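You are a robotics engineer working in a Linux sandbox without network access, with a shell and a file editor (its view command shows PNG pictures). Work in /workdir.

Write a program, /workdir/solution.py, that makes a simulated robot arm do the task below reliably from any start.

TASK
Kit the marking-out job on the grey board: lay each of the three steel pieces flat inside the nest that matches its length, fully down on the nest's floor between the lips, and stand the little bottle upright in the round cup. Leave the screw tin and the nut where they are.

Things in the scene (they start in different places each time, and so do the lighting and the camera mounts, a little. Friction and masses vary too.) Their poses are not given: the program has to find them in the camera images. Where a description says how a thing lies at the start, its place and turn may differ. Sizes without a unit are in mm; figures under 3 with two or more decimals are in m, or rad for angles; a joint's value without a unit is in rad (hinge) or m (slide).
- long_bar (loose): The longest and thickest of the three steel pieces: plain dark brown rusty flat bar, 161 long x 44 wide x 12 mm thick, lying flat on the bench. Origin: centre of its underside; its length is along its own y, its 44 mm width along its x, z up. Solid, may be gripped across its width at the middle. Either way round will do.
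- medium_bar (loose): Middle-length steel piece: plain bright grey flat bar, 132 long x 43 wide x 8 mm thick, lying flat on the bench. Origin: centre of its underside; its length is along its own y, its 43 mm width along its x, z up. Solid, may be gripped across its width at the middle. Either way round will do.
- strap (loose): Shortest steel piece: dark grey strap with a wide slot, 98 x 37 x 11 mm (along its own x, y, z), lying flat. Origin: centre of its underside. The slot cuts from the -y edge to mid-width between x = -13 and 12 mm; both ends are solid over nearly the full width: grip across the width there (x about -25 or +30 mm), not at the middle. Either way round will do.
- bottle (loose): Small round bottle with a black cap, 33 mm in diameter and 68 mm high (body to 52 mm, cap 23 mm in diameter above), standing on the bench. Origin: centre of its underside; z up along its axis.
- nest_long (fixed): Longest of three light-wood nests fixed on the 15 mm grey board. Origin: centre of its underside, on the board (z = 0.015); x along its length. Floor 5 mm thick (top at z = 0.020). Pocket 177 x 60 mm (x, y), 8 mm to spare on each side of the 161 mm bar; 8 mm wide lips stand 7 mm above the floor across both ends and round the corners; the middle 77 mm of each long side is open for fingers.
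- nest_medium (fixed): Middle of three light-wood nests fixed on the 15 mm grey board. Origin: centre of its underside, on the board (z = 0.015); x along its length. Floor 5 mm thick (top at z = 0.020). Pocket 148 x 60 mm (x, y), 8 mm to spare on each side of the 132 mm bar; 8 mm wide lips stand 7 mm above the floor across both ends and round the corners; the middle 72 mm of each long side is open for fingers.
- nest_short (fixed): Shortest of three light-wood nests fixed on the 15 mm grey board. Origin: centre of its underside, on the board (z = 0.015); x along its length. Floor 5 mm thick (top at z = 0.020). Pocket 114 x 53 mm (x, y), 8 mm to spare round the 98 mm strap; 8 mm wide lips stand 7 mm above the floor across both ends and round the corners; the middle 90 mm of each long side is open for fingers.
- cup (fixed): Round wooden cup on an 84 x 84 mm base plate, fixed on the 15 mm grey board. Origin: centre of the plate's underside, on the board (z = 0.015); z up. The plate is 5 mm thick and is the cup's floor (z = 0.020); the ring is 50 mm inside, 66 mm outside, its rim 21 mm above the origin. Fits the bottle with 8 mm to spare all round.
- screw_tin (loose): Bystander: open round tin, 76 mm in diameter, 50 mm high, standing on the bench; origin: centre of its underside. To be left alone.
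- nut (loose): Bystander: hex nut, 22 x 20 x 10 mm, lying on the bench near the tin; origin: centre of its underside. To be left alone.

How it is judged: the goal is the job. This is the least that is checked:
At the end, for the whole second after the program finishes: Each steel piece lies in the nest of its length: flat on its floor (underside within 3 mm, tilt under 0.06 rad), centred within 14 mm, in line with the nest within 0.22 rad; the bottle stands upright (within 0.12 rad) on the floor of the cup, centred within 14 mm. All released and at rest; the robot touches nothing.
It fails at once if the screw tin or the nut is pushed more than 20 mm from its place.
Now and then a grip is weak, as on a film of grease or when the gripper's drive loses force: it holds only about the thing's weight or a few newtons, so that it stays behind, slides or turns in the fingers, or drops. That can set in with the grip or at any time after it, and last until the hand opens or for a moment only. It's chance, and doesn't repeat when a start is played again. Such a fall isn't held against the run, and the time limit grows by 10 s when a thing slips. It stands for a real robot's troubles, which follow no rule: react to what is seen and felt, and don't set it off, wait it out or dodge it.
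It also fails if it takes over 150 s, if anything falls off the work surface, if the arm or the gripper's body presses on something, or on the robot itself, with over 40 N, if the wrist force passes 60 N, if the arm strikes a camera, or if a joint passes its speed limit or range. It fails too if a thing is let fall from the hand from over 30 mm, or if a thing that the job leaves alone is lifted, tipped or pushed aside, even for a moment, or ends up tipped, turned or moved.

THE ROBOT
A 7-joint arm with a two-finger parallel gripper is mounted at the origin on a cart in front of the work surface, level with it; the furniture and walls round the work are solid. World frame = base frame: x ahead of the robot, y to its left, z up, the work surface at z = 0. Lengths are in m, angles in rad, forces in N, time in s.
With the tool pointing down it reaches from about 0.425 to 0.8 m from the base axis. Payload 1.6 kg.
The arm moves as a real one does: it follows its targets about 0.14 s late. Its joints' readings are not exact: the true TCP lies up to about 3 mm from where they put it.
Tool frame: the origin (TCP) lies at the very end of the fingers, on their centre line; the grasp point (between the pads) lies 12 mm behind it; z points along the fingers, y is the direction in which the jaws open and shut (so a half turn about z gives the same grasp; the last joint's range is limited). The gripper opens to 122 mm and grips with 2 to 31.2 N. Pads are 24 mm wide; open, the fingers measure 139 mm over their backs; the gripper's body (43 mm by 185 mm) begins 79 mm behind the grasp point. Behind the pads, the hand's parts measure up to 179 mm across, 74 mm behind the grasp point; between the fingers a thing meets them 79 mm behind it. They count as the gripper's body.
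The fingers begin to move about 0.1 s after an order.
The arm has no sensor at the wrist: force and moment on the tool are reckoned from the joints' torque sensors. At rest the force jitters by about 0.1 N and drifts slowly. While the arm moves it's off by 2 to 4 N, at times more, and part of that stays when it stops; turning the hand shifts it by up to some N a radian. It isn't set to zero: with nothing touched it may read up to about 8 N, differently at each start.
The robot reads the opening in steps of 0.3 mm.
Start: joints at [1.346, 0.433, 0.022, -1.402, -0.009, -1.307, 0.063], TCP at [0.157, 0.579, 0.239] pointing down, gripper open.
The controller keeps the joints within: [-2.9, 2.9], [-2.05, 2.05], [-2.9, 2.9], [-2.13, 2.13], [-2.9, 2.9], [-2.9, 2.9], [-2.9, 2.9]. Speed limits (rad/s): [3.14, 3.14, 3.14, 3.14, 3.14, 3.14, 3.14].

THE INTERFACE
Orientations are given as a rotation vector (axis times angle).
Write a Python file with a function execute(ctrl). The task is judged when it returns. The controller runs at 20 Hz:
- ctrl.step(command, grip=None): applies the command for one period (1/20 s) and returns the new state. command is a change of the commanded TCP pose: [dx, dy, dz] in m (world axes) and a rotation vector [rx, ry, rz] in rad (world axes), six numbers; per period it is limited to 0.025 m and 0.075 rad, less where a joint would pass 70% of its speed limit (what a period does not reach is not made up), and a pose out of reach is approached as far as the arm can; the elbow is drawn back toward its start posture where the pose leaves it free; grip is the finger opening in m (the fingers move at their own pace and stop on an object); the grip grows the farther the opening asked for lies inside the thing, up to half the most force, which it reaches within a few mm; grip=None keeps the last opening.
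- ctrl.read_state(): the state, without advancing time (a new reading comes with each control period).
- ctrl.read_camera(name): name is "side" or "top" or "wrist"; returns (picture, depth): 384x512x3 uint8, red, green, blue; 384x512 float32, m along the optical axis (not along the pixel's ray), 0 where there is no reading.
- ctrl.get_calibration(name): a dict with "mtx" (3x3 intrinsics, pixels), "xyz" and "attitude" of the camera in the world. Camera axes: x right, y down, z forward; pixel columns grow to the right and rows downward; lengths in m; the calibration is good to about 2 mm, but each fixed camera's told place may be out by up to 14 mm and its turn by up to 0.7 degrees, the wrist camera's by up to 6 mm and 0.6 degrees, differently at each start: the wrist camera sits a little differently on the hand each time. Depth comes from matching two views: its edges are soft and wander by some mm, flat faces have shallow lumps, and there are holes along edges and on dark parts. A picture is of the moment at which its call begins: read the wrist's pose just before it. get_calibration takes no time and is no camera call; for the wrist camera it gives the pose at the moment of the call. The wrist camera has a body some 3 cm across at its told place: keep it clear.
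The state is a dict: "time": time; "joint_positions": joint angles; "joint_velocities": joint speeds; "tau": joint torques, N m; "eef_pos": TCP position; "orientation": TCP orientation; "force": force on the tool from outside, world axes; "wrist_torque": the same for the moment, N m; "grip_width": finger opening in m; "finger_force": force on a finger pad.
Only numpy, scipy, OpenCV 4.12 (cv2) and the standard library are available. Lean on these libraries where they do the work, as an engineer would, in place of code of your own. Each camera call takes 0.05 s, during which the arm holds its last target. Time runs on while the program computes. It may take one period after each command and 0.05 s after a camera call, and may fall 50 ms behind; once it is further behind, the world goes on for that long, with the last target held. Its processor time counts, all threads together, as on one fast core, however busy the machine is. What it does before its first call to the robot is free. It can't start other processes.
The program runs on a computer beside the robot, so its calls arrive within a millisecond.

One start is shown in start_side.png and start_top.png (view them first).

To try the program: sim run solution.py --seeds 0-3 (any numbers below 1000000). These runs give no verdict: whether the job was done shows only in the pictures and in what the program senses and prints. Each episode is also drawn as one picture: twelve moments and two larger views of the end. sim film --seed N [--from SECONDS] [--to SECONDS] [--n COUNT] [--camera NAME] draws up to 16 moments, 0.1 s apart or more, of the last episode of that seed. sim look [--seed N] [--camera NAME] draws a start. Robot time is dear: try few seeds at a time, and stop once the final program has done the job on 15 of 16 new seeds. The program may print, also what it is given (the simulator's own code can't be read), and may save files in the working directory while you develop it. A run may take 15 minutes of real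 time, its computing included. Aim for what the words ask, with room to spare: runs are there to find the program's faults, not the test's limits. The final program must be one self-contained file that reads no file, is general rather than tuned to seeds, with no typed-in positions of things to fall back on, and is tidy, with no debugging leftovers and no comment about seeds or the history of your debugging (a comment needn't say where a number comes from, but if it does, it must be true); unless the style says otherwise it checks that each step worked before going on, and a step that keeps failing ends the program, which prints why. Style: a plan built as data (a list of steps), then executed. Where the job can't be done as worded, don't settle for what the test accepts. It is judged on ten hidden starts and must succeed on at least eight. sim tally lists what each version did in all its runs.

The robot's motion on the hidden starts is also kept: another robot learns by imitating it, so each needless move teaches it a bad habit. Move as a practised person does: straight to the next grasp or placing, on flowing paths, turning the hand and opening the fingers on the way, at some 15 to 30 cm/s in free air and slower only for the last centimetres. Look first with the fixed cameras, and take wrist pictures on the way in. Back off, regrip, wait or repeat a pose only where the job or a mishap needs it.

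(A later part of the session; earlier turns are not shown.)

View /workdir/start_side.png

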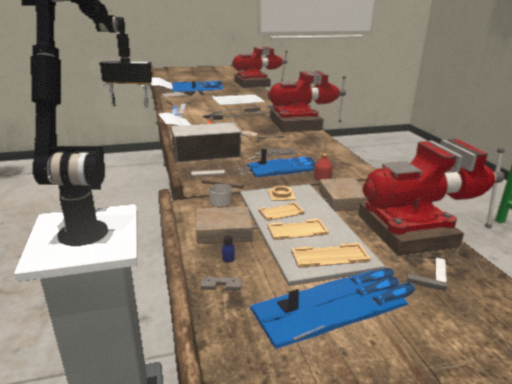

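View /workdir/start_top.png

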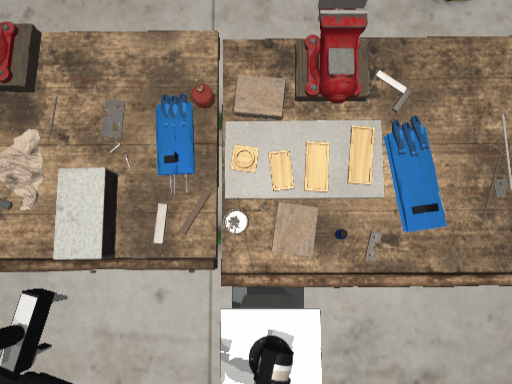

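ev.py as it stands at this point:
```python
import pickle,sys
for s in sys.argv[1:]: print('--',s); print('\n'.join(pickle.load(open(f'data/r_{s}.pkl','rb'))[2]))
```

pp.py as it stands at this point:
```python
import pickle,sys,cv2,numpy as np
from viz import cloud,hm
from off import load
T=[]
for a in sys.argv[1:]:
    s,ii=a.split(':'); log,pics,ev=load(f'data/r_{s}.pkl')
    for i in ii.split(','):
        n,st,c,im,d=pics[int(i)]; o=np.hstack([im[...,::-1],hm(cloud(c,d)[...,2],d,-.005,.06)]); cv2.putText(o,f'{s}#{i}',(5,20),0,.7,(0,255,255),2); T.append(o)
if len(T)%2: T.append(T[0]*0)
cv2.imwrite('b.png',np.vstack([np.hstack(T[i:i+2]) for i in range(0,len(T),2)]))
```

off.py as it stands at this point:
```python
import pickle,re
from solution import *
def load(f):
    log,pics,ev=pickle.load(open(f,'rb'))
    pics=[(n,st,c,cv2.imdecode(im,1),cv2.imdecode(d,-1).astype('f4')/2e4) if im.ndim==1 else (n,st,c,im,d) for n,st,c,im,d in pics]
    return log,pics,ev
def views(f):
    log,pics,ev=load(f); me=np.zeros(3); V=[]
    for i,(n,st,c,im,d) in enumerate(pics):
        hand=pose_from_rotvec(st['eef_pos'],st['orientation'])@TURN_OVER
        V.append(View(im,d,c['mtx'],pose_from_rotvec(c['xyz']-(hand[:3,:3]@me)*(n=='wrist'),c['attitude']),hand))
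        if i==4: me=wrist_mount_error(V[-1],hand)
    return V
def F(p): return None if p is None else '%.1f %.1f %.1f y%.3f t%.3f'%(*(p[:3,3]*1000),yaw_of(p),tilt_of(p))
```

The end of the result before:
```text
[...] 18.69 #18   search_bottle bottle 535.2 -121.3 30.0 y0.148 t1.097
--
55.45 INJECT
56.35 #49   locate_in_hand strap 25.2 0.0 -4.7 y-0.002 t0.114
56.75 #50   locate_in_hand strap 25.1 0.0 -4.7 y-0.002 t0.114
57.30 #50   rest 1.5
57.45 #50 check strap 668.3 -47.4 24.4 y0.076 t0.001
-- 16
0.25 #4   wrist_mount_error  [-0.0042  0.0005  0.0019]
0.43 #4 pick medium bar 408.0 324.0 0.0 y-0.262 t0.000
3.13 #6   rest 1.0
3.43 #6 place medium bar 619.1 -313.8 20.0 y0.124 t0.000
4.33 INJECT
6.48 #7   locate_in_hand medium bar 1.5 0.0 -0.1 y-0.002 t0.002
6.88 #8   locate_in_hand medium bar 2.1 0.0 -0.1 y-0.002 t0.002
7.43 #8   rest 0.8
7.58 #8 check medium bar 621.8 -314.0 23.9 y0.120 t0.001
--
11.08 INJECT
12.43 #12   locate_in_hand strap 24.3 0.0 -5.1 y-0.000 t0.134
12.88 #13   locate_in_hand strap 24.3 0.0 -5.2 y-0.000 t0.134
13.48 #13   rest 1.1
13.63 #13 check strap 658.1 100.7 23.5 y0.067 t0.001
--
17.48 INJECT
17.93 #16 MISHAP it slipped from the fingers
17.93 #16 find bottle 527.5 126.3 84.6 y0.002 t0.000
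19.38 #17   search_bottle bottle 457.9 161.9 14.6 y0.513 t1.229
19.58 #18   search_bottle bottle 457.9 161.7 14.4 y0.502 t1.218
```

```bash
cd /workdir; for s in 107 111 16; do cp data/r_$s.pkl data/bot$s.pkl; python3 ev.py $s | sed -n '/pick bottle/,$p' | grep -v -e way_ -e locate_nest -e on_bench | tail -n +5 | head -42; echo; done
```

```text
29.41 INJECT
29.86 #28 MISHAP it slipped from the fingers
29.86 #28 find bottle 594.8 121.2 87.5 y-0.081 t0.005
31.36 #29   search_bottle bottle 710.6 198.7 18.2 y0.914 t1.583
31.64 #30   search_bottle bottle 710.9 199.5 18.6 y0.970 t1.596
31.64 #30 view_nest bottle 710.9 199.5 18.6 y0.970 t1.596
32.99 #31 pick bottle 710.9 199.5 18.6 y0.970 t1.596
35.74 #33   rest 2.8
35.94 #33   width 0.0322 held 29.0 0.0 -9.8 y0.951 t1.019
35.94 #33 place bottle 695.7 -43.6 21.2 y0.165 t0.000
39.04 #34   locate_in_hand bottle None
39.44 #35   locate_in_hand bottle None
39.44 #35   rest 62.3
39.54 #36   locate_in_hand bottle None
39.94 #37   locate_in_hand bottle None
39.99 #37   rest 60.6
40.14 #37 check bottle 705.5 -23.1 82.8 y-0.812 t0.096
40.24 #38 MISHAP it is not seen to lie properly in its nest
40.49 #38 find bottle 705.5 -23.1 82.8 y-0.812 t0.096
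43.04 #39   search_bottle bottle 757.3 14.5 33.0 y-0.022 t1.587
43.24 #40   search_bottle bottle 757.4 14.8 33.0 y-0.020 t1.583
43.24 #40 pick bottle 757.4 14.8 33.0 y-0.020 t1.583
44.99 #42   rest 26.7
44.99 #42 MISHAP the hand met something on the way down
44.99 #42   width 0.0494 held 29.0 0.0 -9.8 y0.951 t1.019
44.99 #42 find bottle 757.4 14.8 33.0 y-0.020 t1.583
46.84 #43   search_bottle bottle 756.9 13.9 32.9 y-0.027 t1.594
46.84 #43 pick bottle 756.9 13.9 32.9 y-0.027 t1.594
48.54 #45   rest 27.5
48.54 #45 MISHAP the hand met something on the way down
48.54 #45   width 0.0380 held 29.0 0.0 -9.8 y0.951 t1.019
48.54 #45 find bottle 756.9 13.9 32.9 y-0.027 t1.594
50.29 #46   search_bottle bottle 756.1 14.5 33.0 y-0.062 t1.593
50.29 #46 pick bottle 756.1 14.5 33.0 y-0.062 t1.593
51.99 #48   rest 27.6
51.99 #48 MISHAP the hand met something on the way down
51.99 #48   width 0.0380 held 29.0 0.0 -9.8 y0.951 t1.019

16.59 INJECT
17.04 #16 MISHAP it slipped from the fingers
17.04 #16 find bottle 522.3 -147.8 86.6 y0.061 t0.005
18.49 #17   search_bottle bottle 535.3 -121.9 30.0 y0.172 t1.102
18.69 #18   search_bottle bottle 535.2 -121.3 30.0 y0.148 t1.097
18.69 #18 view_nest bottle 535.2 -121.3 30.0 y0.148 t1.097
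20.24 #19 pick bottle 535.2 -121.3 30.0 y0.148 t1.097
22.34 #21   rest 0.9
22.64 #21   width 0.0322 held 25.0 0.0 -19.3 y0.168 t0.713
22.64 #21 place bottle 629.9 69.3 22.7 y0.142 t0.000
24.69 #22   locate_in_hand bottle 9.6 0.0 -31.9 y0.133 t0.294
26.14 #23   locate_in_hand bottle None
27.14 #23   rest 2.7
27.29 #23 check bottle 628.7 71.4 25.7 y-0.546 t0.013
27.39 #24 MISHAP it is not seen to lie properly in its nest
27.64 #24 find bottle 628.7 71.4 25.7 y-0.546 t0.013
29.15 #25   search_bottle bottle 634.6 40.2 39.2 y0.320 t1.342
29.35 #26   search_bottle bottle 636.7 40.1 40.7 y0.375 t1.386
29.55 #27   search_bottle bottle 633.8 38.5 40.8 y0.319 t1.389
29.75 #28   search_bottle bottle 638.0 40.8 39.9 y0.392 t1.371
29.95 #29   search_bottle bottle 638.1 41.0 40.0 y0.393 t1.366
29.95 #29 pick bottle 638.1 41.0 40.0 y0.393 t1.366
33.05 #31   rest 3.2
33.05 #31 MISHAP the hand met something on the way down
33.05 #31   width 0.0380 held 9.6 0.0 -31.9 y0.133 t0.294
33.05 #31 find bottle 638.1 41.0 40.0 y0.393 t1.366
35.25 #32   search_bottle bottle 646.7 52.4 37.2 y0.563 t1.300
35.45 #33   search_bottle bottle 646.7 52.9 37.3 y0.559 t1.296
35.45 #33 pick bottle 646.7 52.9 37.3 y0.559 t1.296
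37.85 #35   rest 2.4
38.05 #35   width 0.0322 held 26.0 0.0 -18.3 y0.897 t0.835
38.05 #35 place bottle 628.9 68.2 22.6 y0.142 t0.000
40.30 #36   locate_in_hand bottle None
40.70 #37   locate_in_hand bottle None
41.25 #37   rest 0.9
41.40 #37 check bottle 632.7 66.3 24.1 y-0.206 t0.002
41.50 #38 MISHAP it is not seen to lie properly in its nest
41.75 #38 find bottle 632.7 66.3 24.1 y-0.206 t0.002
44.15 #39   search_bottle bottle None
45.00 #41   search_bottle bottle None
45.90 #42   search_bottle bottle None
47.50 #43   search_bottle bottle None

17.48 INJECT
17.93 #16 MISHAP it slipped from the fingers
17.93 #16 find bottle 527.5 126.3 84.6 y0.002 t0.000
19.38 #17   search_bottle bottle 457.9 161.9 14.6 y0.513 t1.229
19.58 #18   search_bottle bottle 457.9 161.7 14.4 y0.502 t1.218
19.58 #18 view_nest bottle 457.9 161.7 14.4 y0.502 t1.218
21.08 #19 pick bottle 457.9 161.7 14.4 y0.502 t1.218
22.93 #21   rest 33.3
22.93 #21 MISHAP the hand met something on the way down
22.93 #21   width 0.0380 held -0.1 0.0 -24.6 y-0.002 t0.001
22.93 #21 find bottle 457.9 161.7 14.4 y0.502 t1.218
24.48 #22   search_bottle bottle 498.8 131.7 31.5 y1.358 t1.909
24.68 #23   search_bottle bottle 498.4 132.3 31.4 y1.413 t1.920
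24.68 #23 pick bottle 498.4 132.3 31.4 y1.413 t1.920
26.43 #25   rest 42.7
26.43 #25 MISHAP the hand met something on the way down
26.43 #25   width 0.0380 held -0.1 0.0 -24.6 y-0.002 t0.001
26.43 #25 find bottle 498.4 132.3 31.4 y1.413 t1.920
28.33 #26   search_bottle bottle 505.2 129.9 34.7 y1.454 t1.917
28.53 #27   search_bottle bottle 506.0 130.8 34.7 y1.484 t1.912
28.53 #27 pick bottle 506.0 130.8 34.7 y1.484 t1.912
30.33 #29   rest 39.9
30.33 #29 MISHAP the hand met something on the way down
30.33 #29   width 0.0380 held -0.1 0.0 -24.6 y-0.002 t0.001
30.33 #29 find bottle 506.0 130.8 34.7 y1.484 t1.912
32.33 #30   search_bottle bottle 488.1 110.8 18.3 y0.718 t1.580
32.52 #31   search_bottle bottle 487.5 111.0 18.3 y0.719 t1.589
32.52 #31 pick bottle 487.5 111.0 18.3 y0.719 t1.589
34.69 #33   rest 0.9
34.89 #33   width 0.0322 held 32.7 0.0 -10.5 y1.158 t1.033
34.89 #33 place bottle 645.4 -72.7 22.3 y-1.406 t0.000
38.64 #34   locate_in_hand bottle None
39.04 #35   locate_in_hand bottle None
39.84 #35   rest 7.9
40.14 #36   locate_in_hand bottle None
40.24 #37   locate_in_hand bottle None
41.49 #37   rest 7.9
41.64 #37 check bottle 647.0 -72.7 29.4 y2.091 t0.029
41.74 #38 MISHAP it is not seen to lie properly in its nest
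```

```bash
cd /workdir; python3 pp.py 107:35,39 111:18,22,24,25 16:18,21,23,35
```

View /workdir/b.png

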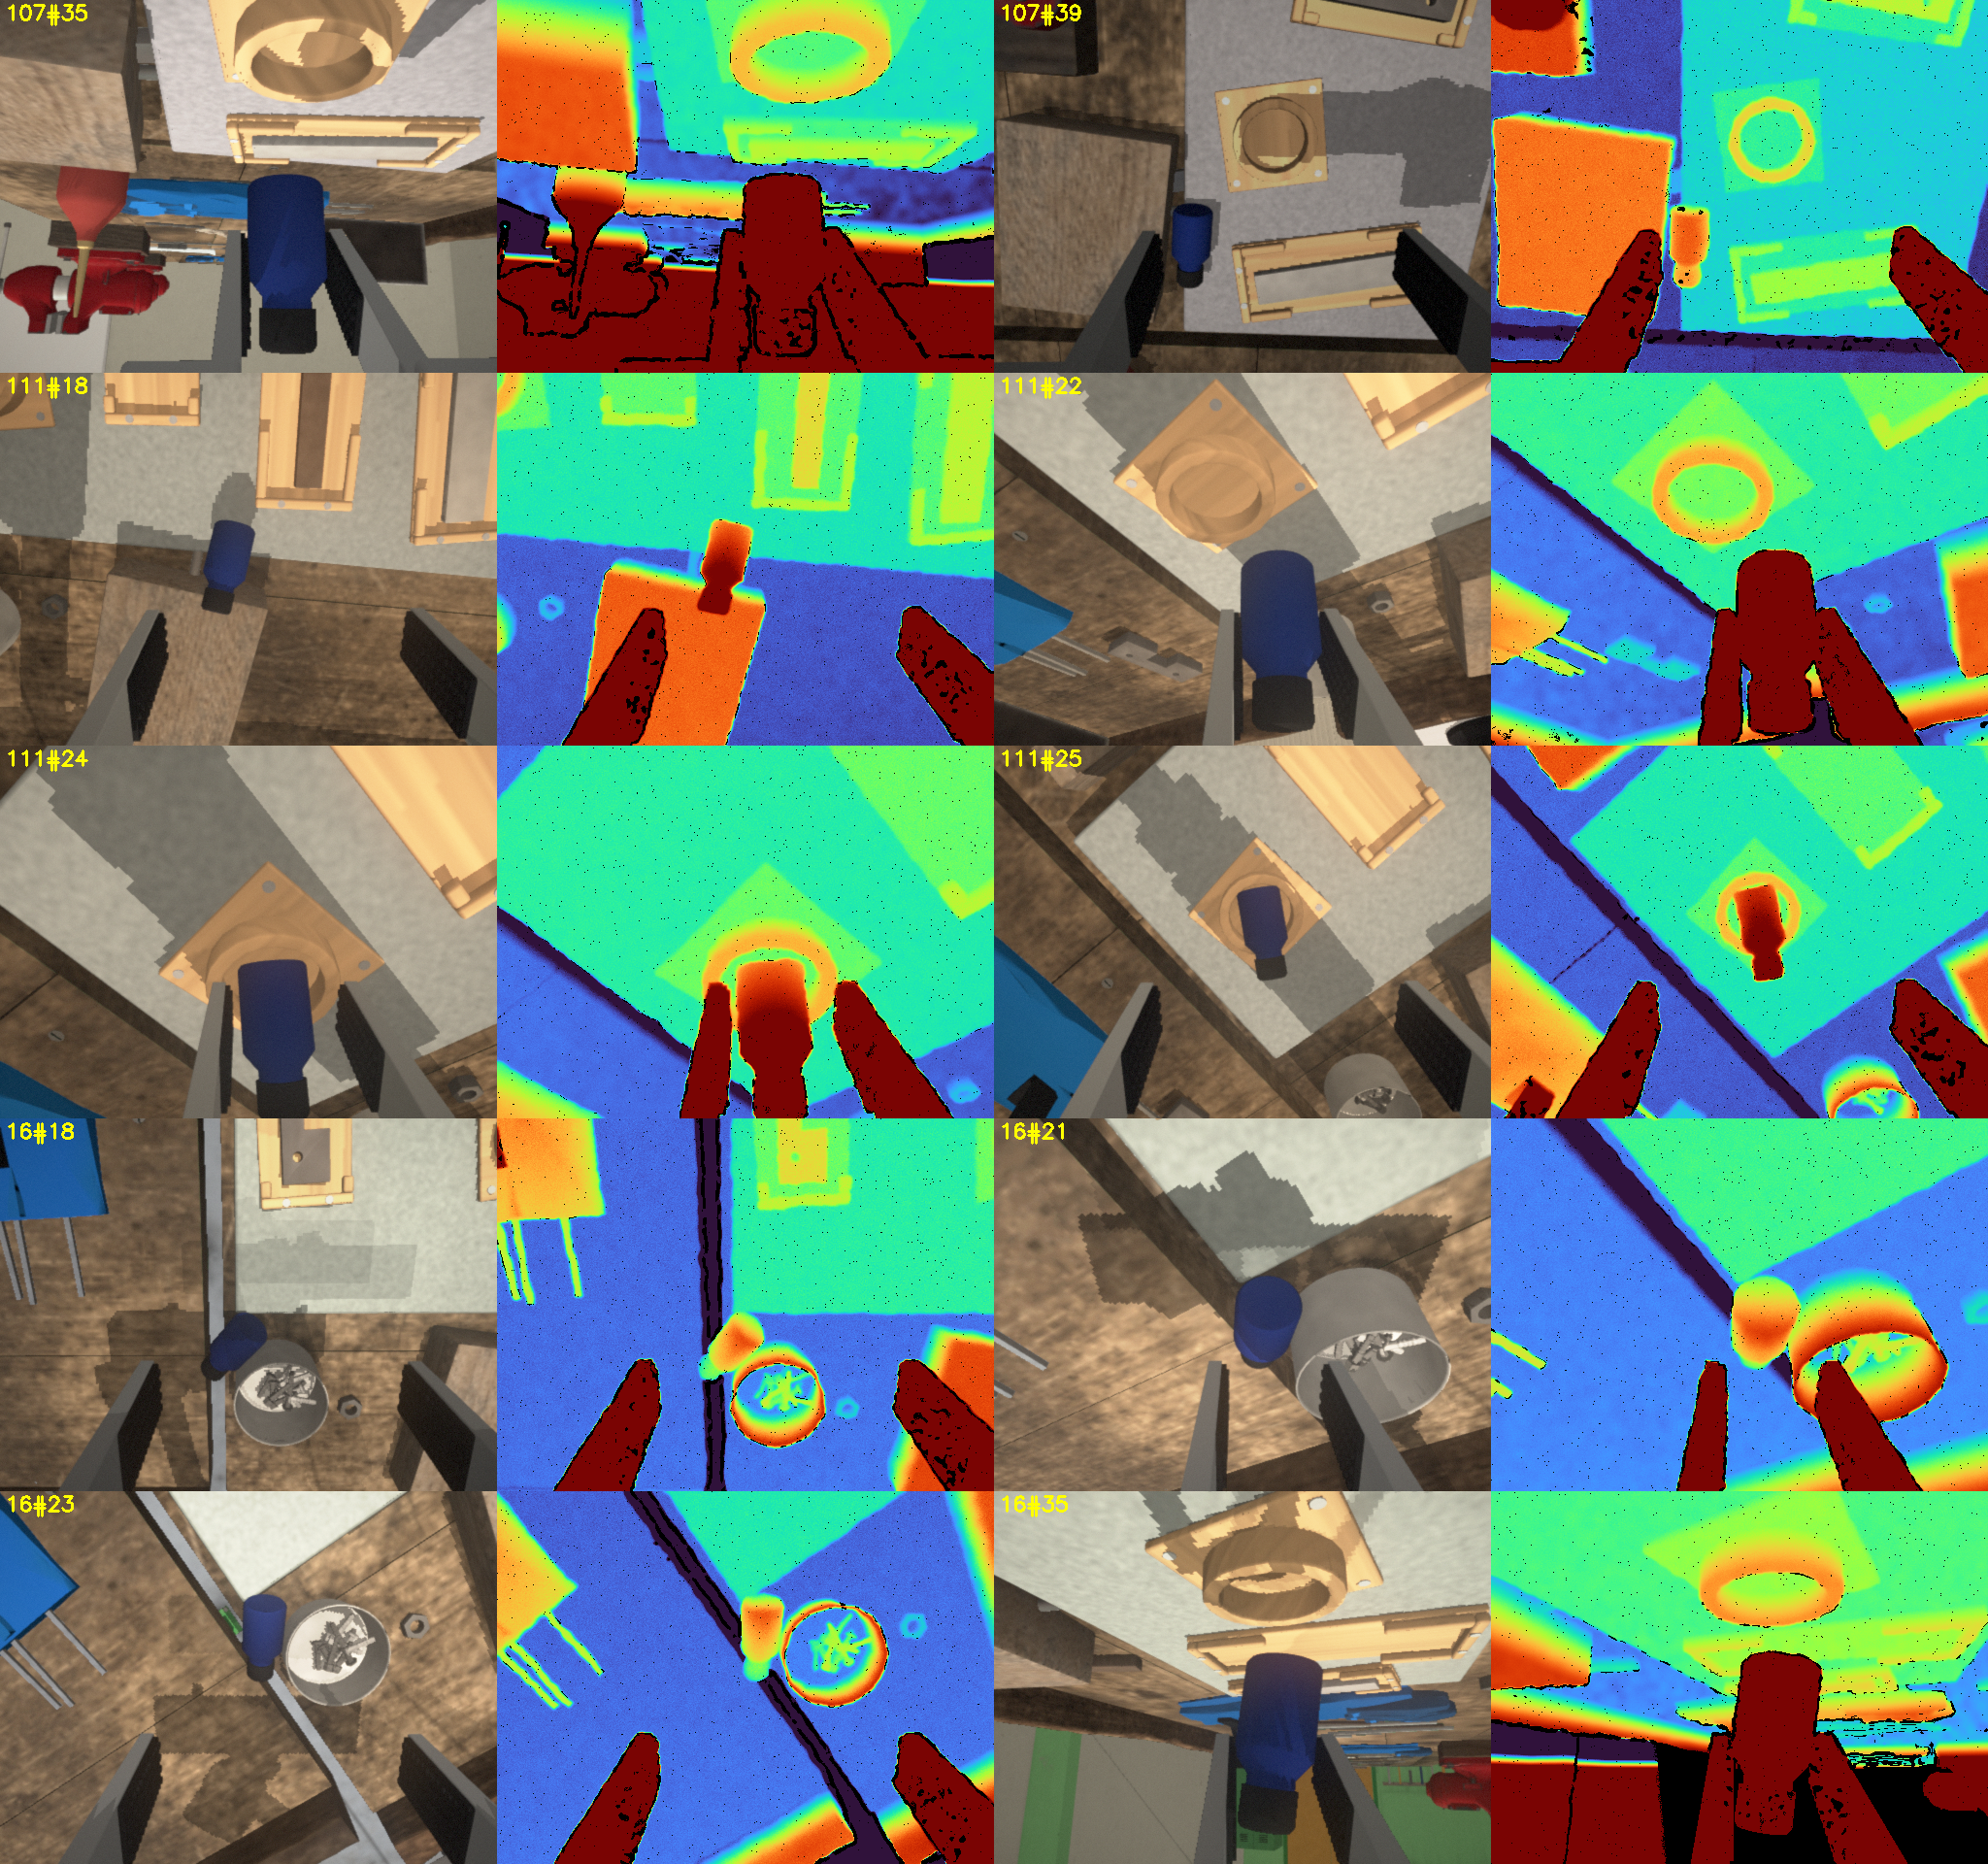

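```bash
cd /workdir; python3 - <<'E'
from off import *
log,pics,ev=load('data/bot107.pkl')
for l in log:
    if 37.6<l[2]['time']<40.5: print(round(l[2]['time'],2),l[2]['joint_positions'].round(2),l[2]['force'].round(1),l[0].round(3),(l[2]['eef_pos']-l[0][:3]).round(3))
E
sim film --seed 107 --from 38.5 --to 40 --n 4 --camera side
```

```text
37.64 [ 0.24  0.74 -0.07 -1.21  0.12 -1.23  1.12] [-1.5  2.6  1. ] [ 0.686  0.108  0.116 -1.038  0.159 -0.004] [-0.002  0.019 -0.002]
37.69 [ 0.21  0.75 -0.05 -1.19  0.14 -1.25  1.11] [-1.9  2.8  1. ] [ 0.686  0.103  0.116 -1.055  0.189 -0.004] [-0.002  0.019 -0.002]
37.74 [ 0.19  0.75 -0.04 -1.18  0.16 -1.26  1.11] [-2.   3.4  1.9] [ 0.687  0.098  0.116 -1.071  0.219 -0.004] [-0.002  0.019 -0.002]
37.79 [ 0.16  0.76 -0.03 -1.17  0.17 -1.28  1.11] [-2.2  4.1  1.9] [ 0.687  0.093  0.116 -1.088  0.249 -0.004] [-0.002  0.019 -0.002]
37.84 [ 0.13  0.76 -0.02 -1.16  0.19 -1.3   1.1 ] [-2.2  4.2  2.7] [ 0.687  0.088  0.116 -1.105  0.279 -0.004] [-0.002  0.019 -0.002]
37.89 [ 0.11  0.77 -0.   -1.16  0.21 -1.31  1.1 ] [-3.3  4.3  3.1] [ 0.688  0.083  0.116 -1.122  0.309 -0.004] [-0.002  0.019 -0.002]
37.94 [ 0.08  0.77  0.01 -1.15  0.23 -1.33  1.1 ] [-2.3  2.9  3.9] [ 0.688  0.078  0.116 -1.138  0.338 -0.005] [-0.002  0.019 -0.002]
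37.99 [ 0.06  0.78  0.02 -1.14  0.25 -1.34  1.09] [-1.8  3.4  3.8] [ 0.688  0.073  0.116 -1.155  0.368 -0.005] [-0.002  0.019 -0.002]
38.04 [ 0.03  0.78  0.03 -1.13  0.26 -1.36  1.09] [-2.3  3.2  2.7] [ 0.689  0.068  0.116 -1.172  0.398 -0.005] [-0.002  0.017 -0.002]
38.09 [ 0.01  0.79  0.04 -1.12  0.28 -1.37  1.09] [-1.2  3.8  2.5] [ 0.689  0.063  0.116 -1.189  0.428 -0.005] [-0.002  0.016 -0.003]
38.14 [-0.02  0.8   0.06 -1.12  0.29 -1.39  1.09] [0.1 4.1 1.5] [ 0.689  0.058  0.116 -1.205  0.458 -0.005] [-0.002  0.016 -0.003]
38.19 [-0.04  0.8   0.07 -1.11  0.31 -1.4   1.09] [-2.4  4.2  1. ] [ 0.69   0.052  0.116 -1.222  0.488 -0.005] [-0.002  0.016 -0.003]
38.24 [-0.07  0.81  0.08 -1.1   0.33 -1.41  1.08] [-2.8  4.9  1.2] [ 0.69   0.047  0.116 -1.239  0.518 -0.005] [-0.002  0.015 -0.003]
38.29 [-0.09  0.82  0.09 -1.1   0.35 -1.43  1.08] [-1.9  4.   1.1] [ 0.69   0.042  0.116 -1.256  0.548 -0.006] [-0.002  0.015 -0.003]
38.34 [-0.12  0.82  0.1  -1.09  0.37 -1.44  1.08] [-3.   4.3  2.3] [ 0.691  0.037  0.116 -1.272  0.578 -0.006] [-0.002  0.016 -0.003]
38.39 [-0.14  0.83  0.12 -1.09  0.38 -1.45  1.08] [-4.3  4.9  2.3] [ 0.691  0.032  0.116 -1.289  0.608 -0.006] [-0.002  0.016 -0.004]
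38.44 [-0.16  0.84  0.13 -1.08  0.4  -1.46  1.08] [-4.9  4.6  2.6] [ 0.691  0.027  0.116 -1.306  0.638 -0.006] [-0.002  0.016 -0.004]
38.49 [-0.19  0.85  0.14 -1.08  0.42 -1.47  1.08] [-3.8  4.7  1.3] [ 0.692  0.022  0.116 -1.323  0.667 -0.006] [-0.002  0.015 -0.004]
38.54 [-0.21  0.85  0.15 -1.07  0.44 -1.48  1.08] [-4.5  4.7  2.3] [ 0.692  0.017  0.116 -1.34   0.697 -0.006] [-0.002  0.015 -0.004]
38.59 [-0.23  0.86  0.16 -1.07  0.45 -1.49  1.08] [-4.4  3.7  2.4] [ 0.692  0.012  0.116 -1.356  0.727 -0.007] [-0.002  0.016 -0.004]
38.64 [-0.26  0.87  0.17 -1.07  0.47 -1.5   1.08] [-4.8  2.9  1.5] [ 0.693  0.007  0.116 -1.373  0.757 -0.007] [-0.002  0.015 -0.004]
38.69 [-0.28  0.88  0.18 -1.07  0.49 -1.5   1.08] [-3.   3.6  1.6] [ 0.693  0.002  0.116 -1.39   0.787 -0.007] [-0.002  0.015 -0.005]
38.74 [-0.3   0.88  0.19 -1.06  0.5  -1.51  1.08] [-3.5  1.6  1.1] [ 0.693 -0.003  0.116 -1.407  0.817 -0.007] [-0.002  0.013 -0.006]
38.79 [-0.32  0.89  0.2  -1.06  0.52 -1.52  1.08] [-2.6  2.1  2.8] [ 0.694 -0.008  0.116 -1.423  0.846 -0.007] [-0.002  0.013 -0.006]
38.84 [-0.34  0.9   0.21 -1.06  0.54 -1.52  1.08] [-2.3  2.9  1.9] [ 0.694 -0.012  0.116 -1.439  0.874 -0.007] [-0.002  0.012 -0.006]
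38.89 [-0.37  0.91  0.22 -1.06  0.56 -1.53  1.08] [-1.8  2.6  1.3] [ 0.694 -0.017  0.116 -1.454  0.901 -0.007] [-0.002  0.011 -0.006]
38.94 [-0.39  0.92  0.23 -1.06  0.57 -1.54  1.08] [-1.3  2.8  1.2] [ 0.694 -0.021  0.116 -1.467  0.925 -0.008] [-0.002  0.01  -0.006]
38.99 [-0.41  0.92  0.25 -1.06  0.59 -1.54  1.08] [-1.8  2.1  1. ] [ 0.695 -0.025  0.116 -1.48   0.947 -0.008] [-0.002  0.007 -0.007]
39.09 [-0.45  0.94  0.26 -1.06  0.61 -1.55  1.07] [-1.2 -0.1  1.4] [ 0.695 -0.031  0.116 -1.499  0.982 -0.008] [-0.002  0.001 -0.007]
39.14 [-0.46  0.95  0.27 -1.06  0.63 -1.55  1.06] [-1.3  2.5  2.6] [ 0.695 -0.033  0.114 -1.507  0.996 -0.008] [-0.003  0.001 -0.005]
39.19 [-0.47  0.95  0.28 -1.06  0.64 -1.56  1.06] [-1.7  6.5  5.7] [ 0.696 -0.036  0.111 -1.512  1.006 -0.008] [-0.002  0.005  0.002]
39.24 [-0.48  0.96  0.29 -1.06  0.65 -1.56  1.06] [-1.9  6.4  7.2] [ 0.696 -0.038  0.107 -1.516  1.013 -0.008] [-0.001  0.009  0.008]
39.29 [-0.49  0.96  0.3  -1.06  0.66 -1.56  1.05] [-2.7  5.7  8.7] [ 0.696 -0.04   0.101 -1.519  1.017 -0.008] [0.001 0.014 0.013]
39.34 [-0.49  0.97  0.32 -1.06  0.68 -1.56  1.04] [-3.4  8.  11.2] [ 0.696 -0.04   0.095 -1.52   1.019 -0.008] [0.003 0.019 0.021]
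39.39 [-0.5   0.98  0.32 -1.05  0.68 -1.57  1.02] [-4.8  8.9 15.1] [ 0.696 -0.04   0.088 -1.52   1.019 -0.008] [0.003 0.02  0.026]
39.49 [-0.5   0.98  0.34 -1.05  0.68 -1.56  0.97] [-10.9  11.4  27.2] [ 0.696 -0.04   0.115 -1.52   1.019 -0.008] [ 0.005  0.022 -0.002]
39.59 [-0.5   0.98  0.34 -1.05  0.68 -1.56  1.01] [-0.9 12.6 15.5] [ 0.696 -0.04   0.115 -1.52   1.019 -0.008] [ 0.007  0.025 -0.002]
39.64 [-0.5   0.98  0.35 -1.05  0.68 -1.56  1.02] [-1.6 13.1 12.1] [ 0.696 -0.04   0.115 -1.52   1.019 -0.008] [ 0.007  0.026 -0.001]
39.69 [-0.5   0.98  0.35 -1.05  0.67 -1.56  1.04] [-2.4 11.3  9.9] [ 0.696 -0.041  0.112 -1.52   1.019 -0.008] [0.006 0.026 0.003]
39.74 [-0.5   0.98  0.35 -1.05  0.67 -1.57  1.04] [-2.4 10.8 10.6] [ 0.696 -0.041  0.108 -1.52   1.019 -0.008] [0.004 0.025 0.008]
39.79 [-0.51  0.98  0.35 -1.05  0.67 -1.57  1.04] [-2.  11.4 11.2] [ 0.696 -0.041  0.102 -1.52   1.019 -0.008] [0.004 0.025 0.014]
39.84 [-0.51  0.98  0.36 -1.05  0.67 -1.57  1.04] [-4.  11.7 11.4] [ 0.696 -0.041  0.095 -1.52   1.019 -0.008] [0.003 0.024 0.021]
39.89 [-0.51  0.98  0.36 -1.05  0.66 -1.57  1.03] [-8.6 11.3 14.9] [ 0.696 -0.041  0.089 -1.52   1.019 -0.008] [0.003 0.024 0.027]
39.99 [-0.51  0.99  0.37 -1.05  0.66 -1.56  0.99] [-12.7  11.2  25.9] [ 0.696 -0.041  0.077 -1.52   1.019 -0.008] [0.006 0.024 0.036]
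40.04 [-0.51  0.99  0.37 -1.05  0.66 -1.56  0.98] [-12.2  11.7  29.4] [ 0.696 -0.041  0.113 -1.52   1.019 -0.008] [ 0.007  0.024 -0.001]
40.09 [-0.51  0.99  0.37 -1.05  0.66 -1.55  0.98] [-6.4 12.8 26.6] [ 0.696 -0.041  0.113 -1.52   1.019 -0.008] [ 0.008  0.025 -0.002]
40.14 [-0.51  0.99  0.38 -1.05  0.66 -1.55  1.01] [ 0.  12.1 17.3] [ 0.696 -0.041  0.113 -1.52   1.019 -0.008] [ 0.009  0.027 -0.   ]
40.19 [-0.51  0.98  0.38 -1.05  0.65 -1.55  1.04] [-0.8 11.2 12.5] [ 0.696 -0.041  0.113 -1.52   1.019 -0.008] [0.009 0.027 0.001]
40.29 [-0.52  0.98  0.38 -1.05  0.65 -1.56  1.05] [-1.8 10.3 12.3] [ 0.696 -0.041  0.113 -1.52   1.019 -0.008] [0.005 0.024 0.004]
40.34 [-0.52  0.98  0.38 -1.05  0.65 -1.56  1.05] [-3.  10.3 12.4] [ 0.696 -0.041  0.113 -1.52   1.019 -0.008] [0.004 0.023 0.004]
40.39 [-0.52  0.98  0.38 -1.05  0.65 -1.56  1.05] [-3.5 10.1 12.7] [ 0.696 -0.041  0.113 -1.52   1.019 -0.008] [0.004 0.023 0.005]
40.44 [-0.52  0.98  0.39 -1.05  0.65 -1.56  1.06] [-3.2 10.3 12.7] [ 0.696 -0.041  0.113 -1.52   1.019 -0.008] [0.004 0.023 0.005]
40.49 [-0.52  0.98  0.39 -1.05  0.64 -1.56  1.06] [-2.5 10.1 12.4] [ 0.696 -0.041  0.113 -1.52   1.019 -0.008] [0.004 0.023 0.005]
picture: /workdir/pics/part_2_107.png
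```

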